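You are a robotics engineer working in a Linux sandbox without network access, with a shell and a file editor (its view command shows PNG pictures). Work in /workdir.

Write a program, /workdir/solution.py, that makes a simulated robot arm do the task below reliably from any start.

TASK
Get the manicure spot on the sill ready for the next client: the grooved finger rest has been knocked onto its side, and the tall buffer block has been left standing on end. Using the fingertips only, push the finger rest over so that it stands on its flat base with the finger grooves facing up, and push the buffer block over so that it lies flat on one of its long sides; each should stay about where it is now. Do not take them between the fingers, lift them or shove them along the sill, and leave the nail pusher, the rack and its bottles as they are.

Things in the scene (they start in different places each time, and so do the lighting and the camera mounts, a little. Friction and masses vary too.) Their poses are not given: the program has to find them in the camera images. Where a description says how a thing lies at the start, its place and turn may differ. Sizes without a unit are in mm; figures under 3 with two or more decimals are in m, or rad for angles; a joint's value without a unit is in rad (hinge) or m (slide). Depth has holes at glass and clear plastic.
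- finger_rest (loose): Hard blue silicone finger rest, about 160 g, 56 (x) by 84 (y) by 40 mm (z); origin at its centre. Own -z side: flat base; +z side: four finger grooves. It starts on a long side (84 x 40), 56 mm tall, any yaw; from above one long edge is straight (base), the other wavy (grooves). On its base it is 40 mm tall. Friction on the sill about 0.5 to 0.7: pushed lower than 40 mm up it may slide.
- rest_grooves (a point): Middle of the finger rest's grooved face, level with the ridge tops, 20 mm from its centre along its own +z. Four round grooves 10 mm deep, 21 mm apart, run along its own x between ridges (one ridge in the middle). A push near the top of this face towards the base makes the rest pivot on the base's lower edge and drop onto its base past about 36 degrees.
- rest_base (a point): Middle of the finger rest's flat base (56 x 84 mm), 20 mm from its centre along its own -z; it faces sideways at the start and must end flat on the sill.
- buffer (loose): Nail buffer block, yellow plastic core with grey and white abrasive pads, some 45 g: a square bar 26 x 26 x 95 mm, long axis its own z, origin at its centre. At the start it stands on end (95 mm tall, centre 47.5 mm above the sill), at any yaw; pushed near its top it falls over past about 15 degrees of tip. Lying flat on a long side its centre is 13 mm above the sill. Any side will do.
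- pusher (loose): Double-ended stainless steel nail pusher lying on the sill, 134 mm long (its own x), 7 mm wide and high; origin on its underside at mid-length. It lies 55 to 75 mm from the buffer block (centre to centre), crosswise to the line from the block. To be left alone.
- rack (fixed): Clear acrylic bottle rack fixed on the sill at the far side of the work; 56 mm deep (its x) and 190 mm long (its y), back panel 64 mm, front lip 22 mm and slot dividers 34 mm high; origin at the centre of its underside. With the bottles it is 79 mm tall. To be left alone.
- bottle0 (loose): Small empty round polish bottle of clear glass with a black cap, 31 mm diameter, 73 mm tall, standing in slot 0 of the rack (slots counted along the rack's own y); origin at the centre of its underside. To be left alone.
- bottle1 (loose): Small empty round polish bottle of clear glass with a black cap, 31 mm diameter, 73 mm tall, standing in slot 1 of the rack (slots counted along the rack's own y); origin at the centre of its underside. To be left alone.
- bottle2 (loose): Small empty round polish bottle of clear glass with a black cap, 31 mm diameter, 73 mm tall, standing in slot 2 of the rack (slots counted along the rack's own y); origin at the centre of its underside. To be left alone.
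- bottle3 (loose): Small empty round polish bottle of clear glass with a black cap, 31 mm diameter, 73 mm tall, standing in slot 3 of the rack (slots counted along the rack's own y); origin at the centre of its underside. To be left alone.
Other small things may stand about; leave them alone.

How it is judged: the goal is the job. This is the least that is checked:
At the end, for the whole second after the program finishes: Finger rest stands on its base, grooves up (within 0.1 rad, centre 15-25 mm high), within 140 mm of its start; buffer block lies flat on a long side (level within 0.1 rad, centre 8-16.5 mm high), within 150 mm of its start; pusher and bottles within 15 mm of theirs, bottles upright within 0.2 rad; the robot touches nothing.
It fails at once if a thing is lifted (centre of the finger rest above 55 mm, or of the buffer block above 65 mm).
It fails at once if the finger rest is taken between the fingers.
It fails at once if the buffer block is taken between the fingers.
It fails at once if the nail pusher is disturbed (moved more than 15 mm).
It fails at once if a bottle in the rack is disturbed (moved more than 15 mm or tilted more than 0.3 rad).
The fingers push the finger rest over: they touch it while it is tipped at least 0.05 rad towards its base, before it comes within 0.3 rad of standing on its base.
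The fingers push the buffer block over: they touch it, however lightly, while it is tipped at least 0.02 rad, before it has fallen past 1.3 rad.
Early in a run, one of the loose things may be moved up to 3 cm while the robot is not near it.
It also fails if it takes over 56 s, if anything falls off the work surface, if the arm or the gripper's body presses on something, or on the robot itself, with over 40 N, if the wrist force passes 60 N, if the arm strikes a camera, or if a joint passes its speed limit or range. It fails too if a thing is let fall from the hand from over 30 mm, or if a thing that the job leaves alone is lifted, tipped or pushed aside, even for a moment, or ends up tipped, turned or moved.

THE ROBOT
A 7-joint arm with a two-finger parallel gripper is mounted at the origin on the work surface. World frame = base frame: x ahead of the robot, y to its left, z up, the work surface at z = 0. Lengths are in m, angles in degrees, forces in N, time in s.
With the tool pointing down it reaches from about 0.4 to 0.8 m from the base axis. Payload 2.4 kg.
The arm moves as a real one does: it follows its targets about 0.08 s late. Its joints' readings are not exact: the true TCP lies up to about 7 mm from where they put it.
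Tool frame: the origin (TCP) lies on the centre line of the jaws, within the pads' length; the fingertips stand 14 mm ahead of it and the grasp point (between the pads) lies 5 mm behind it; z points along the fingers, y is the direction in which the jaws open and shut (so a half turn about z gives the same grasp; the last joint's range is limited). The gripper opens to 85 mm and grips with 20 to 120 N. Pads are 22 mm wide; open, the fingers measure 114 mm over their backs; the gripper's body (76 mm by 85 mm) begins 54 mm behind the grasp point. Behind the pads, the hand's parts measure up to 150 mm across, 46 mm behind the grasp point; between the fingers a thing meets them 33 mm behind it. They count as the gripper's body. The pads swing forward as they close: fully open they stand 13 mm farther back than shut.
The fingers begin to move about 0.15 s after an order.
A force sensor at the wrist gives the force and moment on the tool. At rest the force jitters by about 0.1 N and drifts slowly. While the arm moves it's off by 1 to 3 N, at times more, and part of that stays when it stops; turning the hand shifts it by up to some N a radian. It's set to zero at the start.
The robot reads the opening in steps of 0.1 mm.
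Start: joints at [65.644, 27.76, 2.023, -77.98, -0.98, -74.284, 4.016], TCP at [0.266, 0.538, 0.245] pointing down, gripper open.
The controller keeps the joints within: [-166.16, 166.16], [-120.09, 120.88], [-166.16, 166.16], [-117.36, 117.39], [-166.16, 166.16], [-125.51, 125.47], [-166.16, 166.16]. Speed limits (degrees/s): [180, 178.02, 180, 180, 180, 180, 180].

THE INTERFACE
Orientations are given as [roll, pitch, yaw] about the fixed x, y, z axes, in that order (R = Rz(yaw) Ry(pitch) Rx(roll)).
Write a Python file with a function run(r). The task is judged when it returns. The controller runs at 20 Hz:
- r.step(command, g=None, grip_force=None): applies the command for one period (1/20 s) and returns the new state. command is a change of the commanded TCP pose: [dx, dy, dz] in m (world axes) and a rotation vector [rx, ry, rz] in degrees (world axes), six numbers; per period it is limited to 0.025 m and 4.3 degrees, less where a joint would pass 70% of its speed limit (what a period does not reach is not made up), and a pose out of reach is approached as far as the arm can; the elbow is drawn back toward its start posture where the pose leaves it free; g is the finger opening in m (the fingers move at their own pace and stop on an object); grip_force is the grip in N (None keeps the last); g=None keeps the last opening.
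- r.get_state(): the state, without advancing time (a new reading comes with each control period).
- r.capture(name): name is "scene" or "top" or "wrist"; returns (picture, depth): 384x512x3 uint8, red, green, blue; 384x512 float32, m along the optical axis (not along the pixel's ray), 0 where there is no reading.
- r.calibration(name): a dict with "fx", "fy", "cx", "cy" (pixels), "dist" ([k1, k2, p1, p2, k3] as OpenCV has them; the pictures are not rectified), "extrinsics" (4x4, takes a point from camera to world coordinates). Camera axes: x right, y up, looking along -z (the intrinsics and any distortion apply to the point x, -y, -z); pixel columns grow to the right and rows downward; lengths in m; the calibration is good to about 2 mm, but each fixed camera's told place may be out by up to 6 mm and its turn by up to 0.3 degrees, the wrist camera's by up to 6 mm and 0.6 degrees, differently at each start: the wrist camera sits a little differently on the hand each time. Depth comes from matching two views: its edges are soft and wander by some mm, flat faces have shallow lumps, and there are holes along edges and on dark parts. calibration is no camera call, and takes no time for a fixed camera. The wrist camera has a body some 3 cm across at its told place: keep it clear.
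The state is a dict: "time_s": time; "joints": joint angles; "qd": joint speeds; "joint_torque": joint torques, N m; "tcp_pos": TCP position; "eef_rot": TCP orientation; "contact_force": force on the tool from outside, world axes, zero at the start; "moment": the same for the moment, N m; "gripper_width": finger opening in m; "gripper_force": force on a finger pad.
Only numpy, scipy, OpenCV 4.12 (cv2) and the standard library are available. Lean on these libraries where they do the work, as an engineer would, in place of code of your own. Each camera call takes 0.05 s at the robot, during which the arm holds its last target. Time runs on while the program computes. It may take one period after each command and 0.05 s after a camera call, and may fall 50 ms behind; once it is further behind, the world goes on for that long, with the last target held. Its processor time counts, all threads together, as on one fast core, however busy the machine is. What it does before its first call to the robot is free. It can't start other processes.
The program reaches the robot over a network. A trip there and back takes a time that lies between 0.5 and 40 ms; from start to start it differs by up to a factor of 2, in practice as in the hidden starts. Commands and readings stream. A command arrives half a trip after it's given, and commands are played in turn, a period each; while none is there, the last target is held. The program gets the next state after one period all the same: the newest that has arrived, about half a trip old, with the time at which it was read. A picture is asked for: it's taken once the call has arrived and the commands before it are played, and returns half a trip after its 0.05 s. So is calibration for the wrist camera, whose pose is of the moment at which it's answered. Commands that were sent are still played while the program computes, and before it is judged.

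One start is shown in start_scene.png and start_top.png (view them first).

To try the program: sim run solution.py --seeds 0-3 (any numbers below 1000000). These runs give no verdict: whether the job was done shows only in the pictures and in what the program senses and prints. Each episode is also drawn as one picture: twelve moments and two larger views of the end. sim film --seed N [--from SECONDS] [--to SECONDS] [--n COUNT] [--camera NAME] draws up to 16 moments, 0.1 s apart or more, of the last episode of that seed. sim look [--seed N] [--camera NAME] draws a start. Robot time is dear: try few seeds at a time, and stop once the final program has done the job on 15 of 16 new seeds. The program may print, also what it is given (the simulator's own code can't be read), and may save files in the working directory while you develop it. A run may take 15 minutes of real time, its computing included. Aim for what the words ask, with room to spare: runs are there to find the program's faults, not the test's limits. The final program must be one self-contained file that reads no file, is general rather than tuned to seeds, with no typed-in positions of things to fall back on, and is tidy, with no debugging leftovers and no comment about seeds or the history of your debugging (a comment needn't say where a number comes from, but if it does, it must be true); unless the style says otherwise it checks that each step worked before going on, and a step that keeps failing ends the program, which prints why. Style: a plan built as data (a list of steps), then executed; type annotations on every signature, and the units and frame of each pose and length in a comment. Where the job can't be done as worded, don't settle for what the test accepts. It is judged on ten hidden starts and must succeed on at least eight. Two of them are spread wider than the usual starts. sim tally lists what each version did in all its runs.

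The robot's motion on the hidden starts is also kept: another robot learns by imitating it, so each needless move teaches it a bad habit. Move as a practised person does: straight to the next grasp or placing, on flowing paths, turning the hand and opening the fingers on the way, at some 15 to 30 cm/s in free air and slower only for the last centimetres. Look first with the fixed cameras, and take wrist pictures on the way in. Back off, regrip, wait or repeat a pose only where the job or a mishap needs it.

View /workdir/start_scene.png

View /workdir/start_top.png

```bash
cd /workdir; ls -la; sim --help; sim run --help; sim look --help; sim film --help; python3 -V; nproc
```

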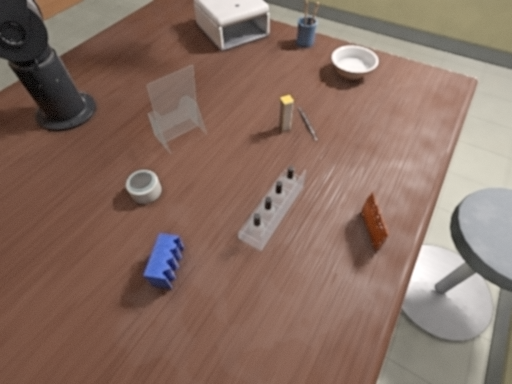

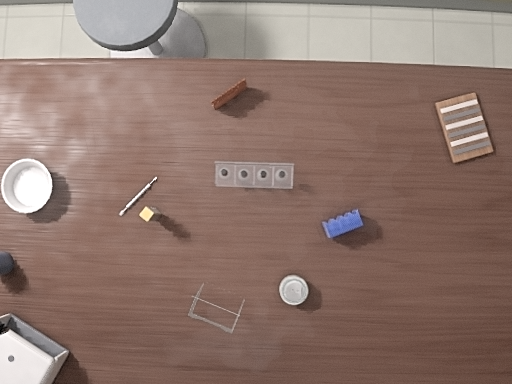

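```text
total 496
drwxr-xr-x  3 agent agent   4096 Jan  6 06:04 .
drwxr-xr-x 23 root  root    4096 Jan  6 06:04 ..
drwxr-xr-x  2 agent agent   4096 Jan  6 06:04 pics
-rw-r--r--  1 agent agent 242656 Jan  1  1970 start_scene.png
-rw-r--r--  1 agent agent 246946 Jan  1  1970 start_top.png
usage: sim [-h] {run,look,film,tally} ...

positional arguments:
  {run,look,film,tally}

options:
  -h, --help            show this help message and exit
usage: sim run [-h] [--seeds SEEDS] [--film] program

positional arguments:
  program

options:
  -h, --help     show this help message and exit
  --seeds SEEDS
  --film
usage: sim look [-h] [--seed SEED] [--camera CAMERA]

options:
  -h, --help       show this help message and exit
  --seed SEED
  --camera CAMERA
usage: sim film [-h] [--seed SEED] [--from START] [--to STOP] [--n N]
                [--camera CAMERA]

options:
  -h, --help       show this help message and exit
  --seed SEED
  --from START
  --to STOP
  --n N
  --camera CAMERA
Python 3.13.15
4
```

```bash
cd /workdir; for s in 1 2 3 4 5 6 7 8; do sim look --seed $s --camera top; done; sim look --seed 1 --camera wrist; sim look --seed 1; ls pics; sim tally
```

```text
picture: /workdir/pics/look_1.png
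picture: /workdir/pics/look_2.png
picture: /workdir/pics/look_3.png
picture: /workdir/pics/look_4.png
picture: /workdir/pics/look_5.png
picture: /workdir/pics/look_6.png
picture: /workdir/pics/look_7.png
picture: /workdir/pics/look_8.png
picture: /workdir/pics/look_9.png
picture: /workdir/pics/look_10.png
look_1.png
look_10.png
look_2.png
look_3.png
look_4.png
look_5.png
look_6.png
look_7.png
look_8.png
look_9.png
no runs yet
```

```bash
cd /workdir; python3 -c "
import cv2,numpy as np
im=[cv2.imread(f'pics/look_{i}.png') for i in range(1,11)]
print([i.shape for i in im])
im=[cv2.resize(i,(512,384)) for i in im]
im+= [im[0]*0]*2
cv2.imwrite('m.png',np.vstack([np.hstack(im[i:i+3]) for i in range(0,12,3)]))"
```

View /workdir/m.png

```text
[(384, 512, 3), (384, 512, 3), (384, 512, 3), (384, 512, 3), (384, 512, 3), (384, 512, 3), (384, 512, 3), (384, 512, 3), (384, 512, 3), (384, 512, 3)]
```

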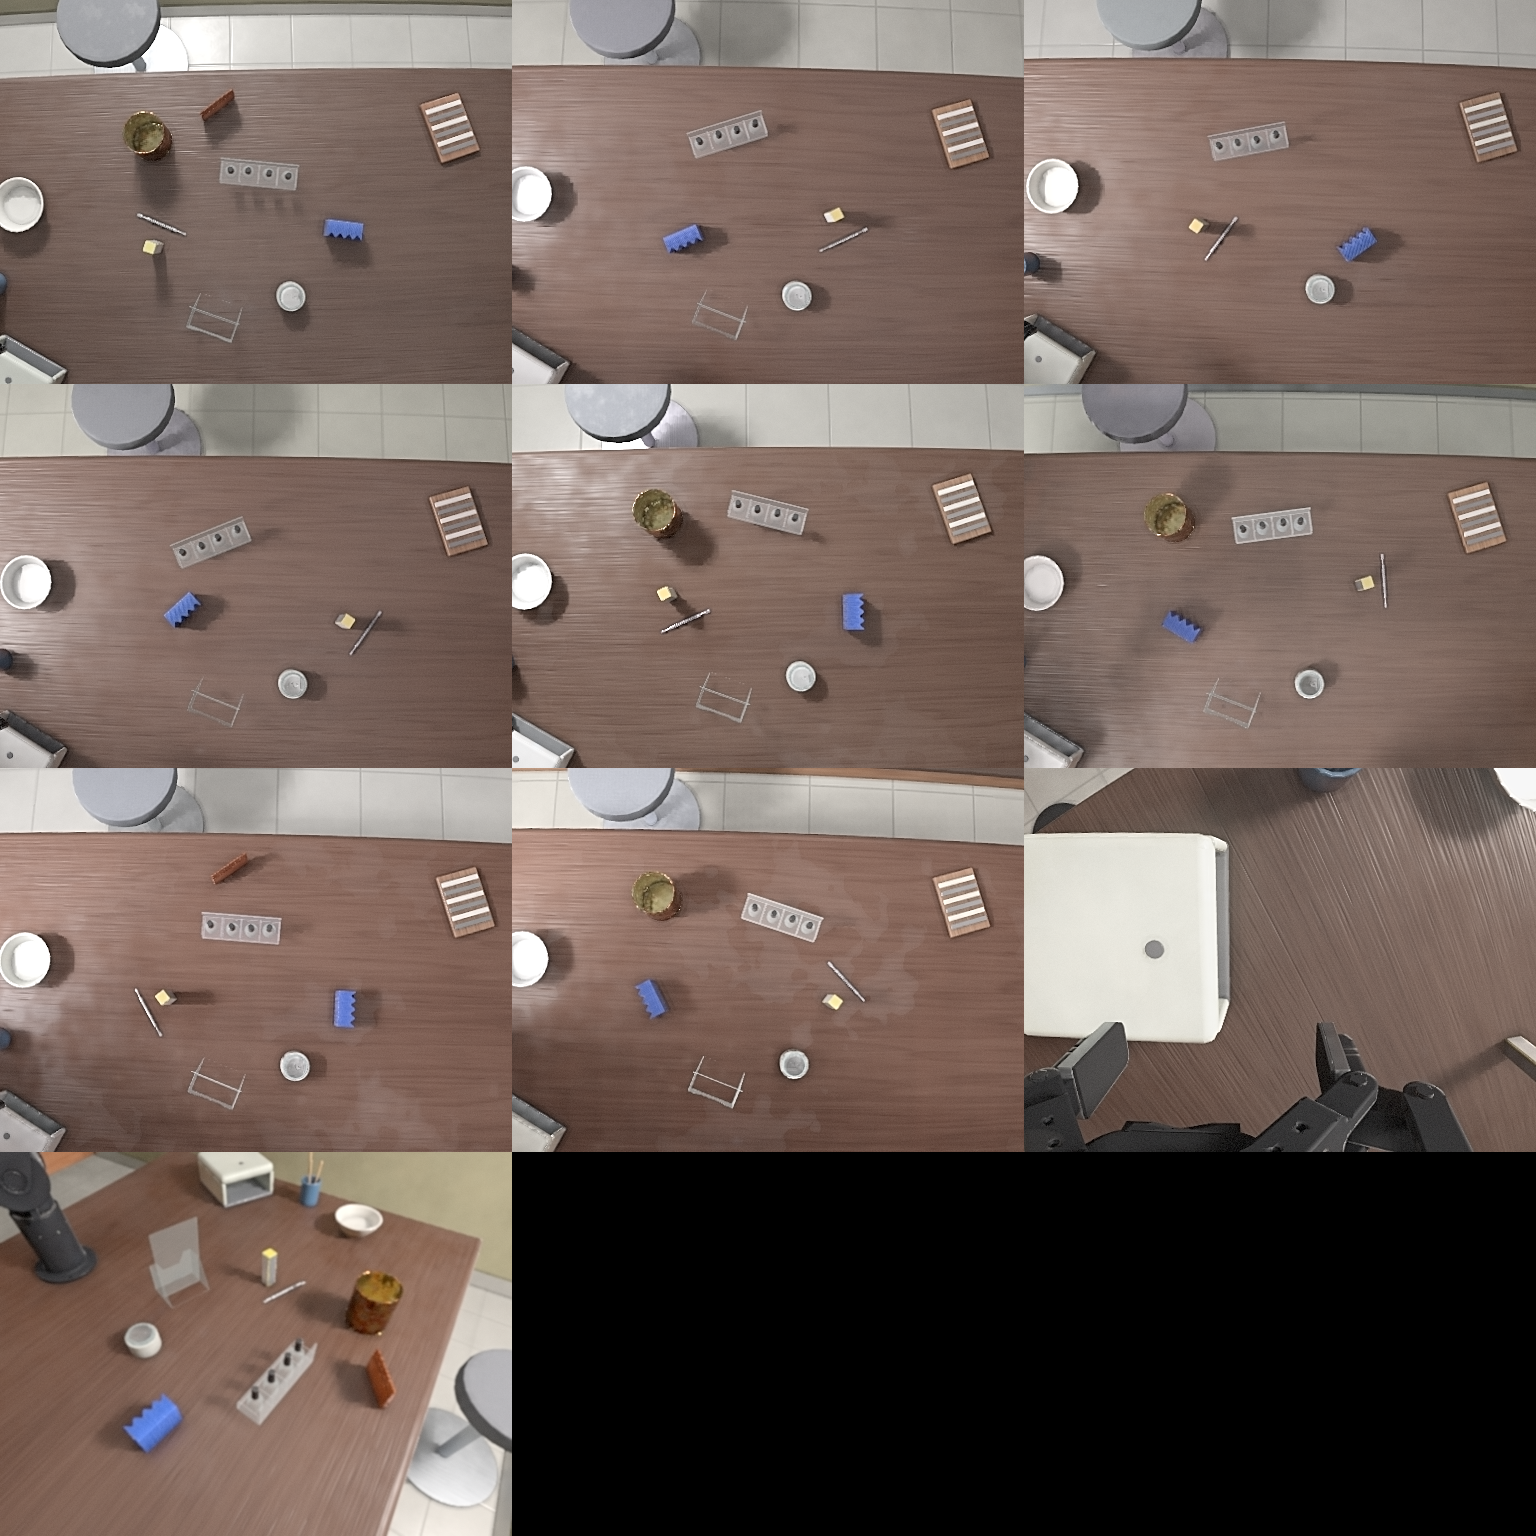

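```bash
cd /workdir; mkdir -p data; cat > grab.py <<'E'
import pickle, time
def run(r):
    d={'state':r.get_state()}
    for n in ('top','scene','wrist'):
        d[n]=(r.capture(n),r.calibration(n))
    d['top2']=(r.capture('top'),r.calibration('top'))
    fn='data/g_%d.pkl'%time.time_ns()
    pickle.dump(d,open(fn,'wb')); print(fn, d['state'], r.get_state()['time_s'])
    for n in ('top','scene','wrist'): print(n,d[n][1])
E
sim run grab.py --seeds 1-6 | cut -c1-700 | head -90; ls data
```

```text
seed 1: ran (1.51 s)
  peaks (forces smoothed over 0.04 s; joint_speed as a share of its limit): {'wrist_N': 0.02, 'joint_speed': 0.0}
  printed:
    data/g_1799215546874248434.pkl {'time_s': 0.0, 'joints': array([ 65.64377974,  27.8183412 ,   2.02652274, -78.02905143,
            -0.97450738, -74.28405248,   4.01638483]), 'qd': array([-0.11990561, -0.00471029,  0.13290296,  0.12639112,  0.06912346,
            0.04151788,  0.06931163]), 'joint_torque': array([-2.47381365e-02, -3.49852256e+01, -1.53713981e+00,  1.42790149e+01,
           -6.04889968e-01,  1.95073717e-02,  2.76305675e-02]), 'tcp_pos': array([0.26549204, 0.53761947, 0.24430356]), 'eef_rot': array([-1.79999947e+02,  1.14720852e-01,  6.37206595e+01]), 'contact_force': array([0., 0., 0.]), 'moment': array([ 0.00602302, -0.01378039,  0.00407707]), 'gripper_force': 0.0, 'gripper_width': 0.085384} 0.2083
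    top {'fx': 485.7264395044962, 'fy': 485.7264395044962, 'cx': 253.03736325780574, 'cy': 196.28635340438572, 'dist': array([-0.10991236,  0.        ,  0.        ,  0.        ,  0.        ]), 'extrinsics': array([[-2.01411442e-02,  9.96619095e-01, -7.96537149e-02,
             5.29983054e-01],
           [-9.99794421e-01, -2.02631044e-02, -7.23044822e-04,
             1.51055991e-03],
           [-2.33463182e-03,  7.96227768e-02,  9.96822333e-01,
             1.21835432e+00],
           [ 0.00000000e+00,  0.00000000e+00,  0.00000000e+00,
             1.00000000e+00]])}
    scene {'fx': 315.57449472303404, 'fy': 315.57449472303404, 'cx': 255.7149969290508, 'cy': 191.70896117034118, 'dist': array([0.01506038, 0.        , 0.        , 0.        , 0.        ]), 'extrinsics': array([[ 0.8482665 , -0.42579365,  0.31487096,  0.82125136],
           [ 0.52953091,  0.67480213, -0.51404193, -0.32679272],
           [ 0.00640019,  0.60277845,  0.79788293,  0.57325963],
           [ 0.        ,  0.        ,  0.        ,  1.        ]])}
    wrist {'fx': 327.0126597284207, 'fy': 327.0126597284207, 'cx': 252.8374917081974, 'cy': 191.88569625380904, 'dist': array([-0.0788109,  0.       ,  0.       ,  0.       ,  0.       ]), 'extrinsics': array([[ 8.96669405e-01,  4.23298673e-01,  1.29623342e-01,
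             3.17649467e-01],
           [-4.42700722e-01,  8.57516063e-01,  2.62073029e-01,
             5.94768424e-01],
           [-2.18932105e-04, -2.92377214e-01,  9.56303047e-01,
             3.72874592e-01],
           [ 0.00000000e+00,  0.00000000e+00,  0.00000000e+00,
             1.00000000e+00]])}
seed 2: ran (1.52 s)
  peaks (forces smoothed over 0.04 s; joint_speed as a share of its limit): {'wrist_N': 0.02, 'joint_speed': 0.0}
  printed:
    data/g_1799215547013575151.pkl {'time_s': 0.0, 'joints': array([ 65.6439249 ,  27.81834489,   2.0265921 , -78.02895414,
            -0.97462471, -74.28396596,   4.0164567 ]), 'qd': array([ 0.08185404,  0.04978669,  0.06728445, -0.09134809,  0.05226211,
           -0.02817565,  0.02709011]), 'joint_torque': array([-2.93869361e-02, -3.50132189e+01, -1.58272083e+00,  1.42423783e+01,
           -6.23701678e-01,  9.86399668e-03, -4.87985999e-03]), 'tcp_pos': array([0.26549113, 0.53762137, 0.24430422]), 'eef_rot': array([1.79999985e+02, 1.14534398e-01, 6.37208244e+01]), 'contact_force': array([0., 0., 0.]), 'moment': array([ 0.00151688,  0.00791364, -0.00431007]), 'gripper_force': 0.0, 'gripper_width': 0.085384} 0.2167
    top {'fx': 485.7264395044962, 'fy': 485.7264395044962, 'cx': 253.03736325780574, 'cy': 196.28635340438572, 'dist': array([-0.10991236,  0.        ,  0.        ,  0.        ,  0.        ]), 'extrinsics': array([[ 0.01459343,  0.99706388, -0.07517083,  0.54141245],
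           [-0.99956186,  0.01648345,  0.0245842 ,  0.01846587],
           [ 0.02575109,  0.07477913,  0.99686758,  1.22366372],
           [ 0.        ,  0.        ,  0.        ,  1.        ]])}
    scene {'fx': 315.57449472303404, 'fy': 315.57449472303404, 'cx': 255.7149969290508, 'cy': 191.70896117034118, 'dist': array([0.01506038, 0.        , 0.        , 0.        , 0.        ]), 'extrinsics': array([[ 0.8184264 , -0.47672215,  0.32080247,  0.83776626],
           [ 0.57447735,  0.69090091, -0.43889829, -0.29922204],
           [-0.01241018,  0.5434997 ,  0.83931762,  0.59740345],
           [ 0.        ,  0.        ,  0.        ,  1.        ]])}
    wrist {'fx': 327.0126597284207, 'fy': 327.0126597284207, 'cx': 252.8374917081974, 'cy': 191.88569625380904, 'dist': array([-0.0788109,  0.       ,  0.       ,  0.       ,  0.       ]), 'extrinsics': array([[ 8.96669405e-01,  4.23298673e-01,  1.29623342e-01,
             3.17649101e-01],
           [-4.42700722e-01,  8.57516063e-01,  2.62073029e-01,
             5.94767038e-01],
           [-2.18932105e-04, -2.92377214e-01,  9.56303047e-01,
             3.72876160e-01],
           [ 0.00000000e+00,  0.00000000e+00,  0.00000000e+00,
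             1.00000000e+00]])}
seed 3: ran (1.51 s)
  peaks (forces smoothed over 0.04 s; joint_speed as a share of its limit): {'wrist_N': 0.02, 'joint_speed': 0.0}
  printed:
    data/g_1799215545853138746.pkl {'time_s': 0.0, 'joints': array([ 65.64382031,  27.81832549,   2.02648438, -78.02896639,
            -0.97436223, -74.2841093 ,   4.01649071]), 'qd': array([ 0.01055697,  0.07674397, -0.04152505, -0.05954609, -0.0139121 ,
           -0.14526772,  0.00927798]), 'joint_torque': array([ 1.57604090e-03, -3.50001954e+01, -1.56679838e+00,  1.42145263e+01,
           -6.24494559e-01,  2.75655482e-02,  3.39955396e-02]), 'tcp_pos': array([0.26549141, 0.53762   , 0.24430422]), 'eef_rot': array([-1.79999824e+02,  1.14686090e-01,  6.37205196e+01]), 'contact_force': array([0., 0., 0.]), 'moment': array([-0.00400858, -0.00557265, -0.00852155]), 'gripper_force': 0.0, 'gripper_width': 0.085384} 0.2083
    top {'fx': 485.7264395044962, 'fy': 485.7264395044962, 'cx': 253.03736325780574, 'cy': 196.28635340438572, 'dist': array([-0.10991236,  0.        ,  0.        ,  0.        ,  0.        ]), 'extrinsics': array([[ 0.02341489,  0.99871785, -0.04488201,  0.55444217],
           [-0.99968479,  0.02298352, -0.01010342,  0.00166761],
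           [-0.00905892,  0.04510443,  0.9989412 ,  1.22457405],
           [ 0.        ,  0.        ,  0.        ,  1.        ]])}
    scene {'fx': 315.57449472303404, 'fy': 315.57449472303404, 'cx': 255.7149969290508, 'cy': 191.70896117034118, 'dist': array([0.01506038, 0.        , 0.        , 0.        , 0.        ]), 'extrinsics': array([[ 0.82420103, -0.46905452,  0.31730192,  0.83699009],
           [ 0.56628929,  0.68564688, -0.45738911, -0.31466277],
           [-0.00301664,  0.55666526,  0.83073142,  0.59867834],
           [ 0.        ,  0.        ,  0.        ,  1.        ]])}
    wrist {'fx': 327.0126597284207, 'fy': 327.0126597284207, 'cx': 252.8374917081974, 'cy': 191.88569625380904, 'dist': array([-0.0788109,  0.       ,  0.       ,  0.       ,  0.       ]), 'extrinsics': array([[ 8.96669405e-01,  4.23298673e-01,  1.29623342e-01,
             3.17648726e-01],
           [-4.42700722e-01,  8.57516063e-01,  2.62073029e-01,
             5.94768014e-01],
           [-2.18932105e-04, -2.92377214e-01,  9.56303047e-01,
             3.72874062e-01],
           [ 0.00000000e+00,  0.00000000e+00,  0.00000000e+00,
             1.00000000e+00]])}
seed 4: ran (1.52 s)
  peaks (forces smoothed over 0.04 s; joint_speed as a share of its limit): {'wrist_N': 0.02, 'joint_speed': 0.0}
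  printed:
    data/g_1799215546018316329.pkl {'time_s': 0.0, 'joints': array([ 65.64380516,  27.81834574,   2.02656164, -78.02887992,
            -0.97448488, -74.28411666,   4.01625668]), 'qd': array([-0.04278247, -0.0595225 , -0.07727653,  0.04044223,  0.03847358,
           -0.08952104,  0.00892384]), 'joint_torque': array([-1.84423556e-02, -3.50379007e+01, -1.57794318e+00,  1.42479712e+01,
           -6.38368280e-01,  5.00134191e-02, -1.22678910e-02]), 'tcp_pos': array([0.26549175, 0.53762065, 0.24430463]), 'eef_rot': array([-1.79999900e+02,  1.14620397e-01,  6.37208386e+01]), 'contact_force': array([0., 0., 0.]), 'moment': array([ 0.01582807, -0.01136838,  0.01699754]), 'gripper_force': 0.0, 'gripper_width': 0.085384} 0.2167
    top {'fx': 485.7264395044962, 'fy': 485.7264395044962, 'cx': 253.03736325780574, 'cy': 196.28635340438572, 'dist': array([-0.10991236,  0.        ,  0.        ,  0.        ,  0.        ]), 'extrinsics': array([[ 0.01204815,  0.99645656, -0.08324158,  0.53103912],
           [-0.99981407,  0.01075156, -0.01600702, -0.01159234],
           [-0.01505533,  0.08341895,  0.99640083,  1.22174318],
           [ 0.        ,  0.        ,  0.        ,  1.        ]])}
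    scene {'fx': 315.57449472303404, 'fy': 315.57449472303404, 'cx': 255.7149969290508, 'cy': 191.70896117034118, 'dist': array([0.01506038, 0.        , 0.        , 0.        , 0.        ]), 'extrinsics': array([[ 0.80603298, -0.47713718,  0.35021558,  0.83456143],
           [ 0.59181992,  0.65747377, -0.46634475, -0.28957989],
           [-0.00774714,  0.5831538 ,  0.81232483,  0.59831869],
           [ 0.        ,  0.        ,  0.        ,  1.        ]])}
    wrist {'fx': 327.0126597284207, 'fy': 327.0126597284207, 'cx': 252.8374917081974, 'cy': 191.88569625380904, 'dist': array([-0.0788109,  0.       ,  0.       ,  0.       ,  0.       ]), 'extrinsics': array([[ 8.96669405e-01,  4.23298673e-01,  1.29623342e-01,
             3.17649960e-01],
g_1799215545853138746.pkl
g_1799215546018316329.pkl
g_1799215546874248434.pkl
g_1799215547013575151.pkl
g_1799215550172824227.pkl
g_1799215550461305794.pkl
```

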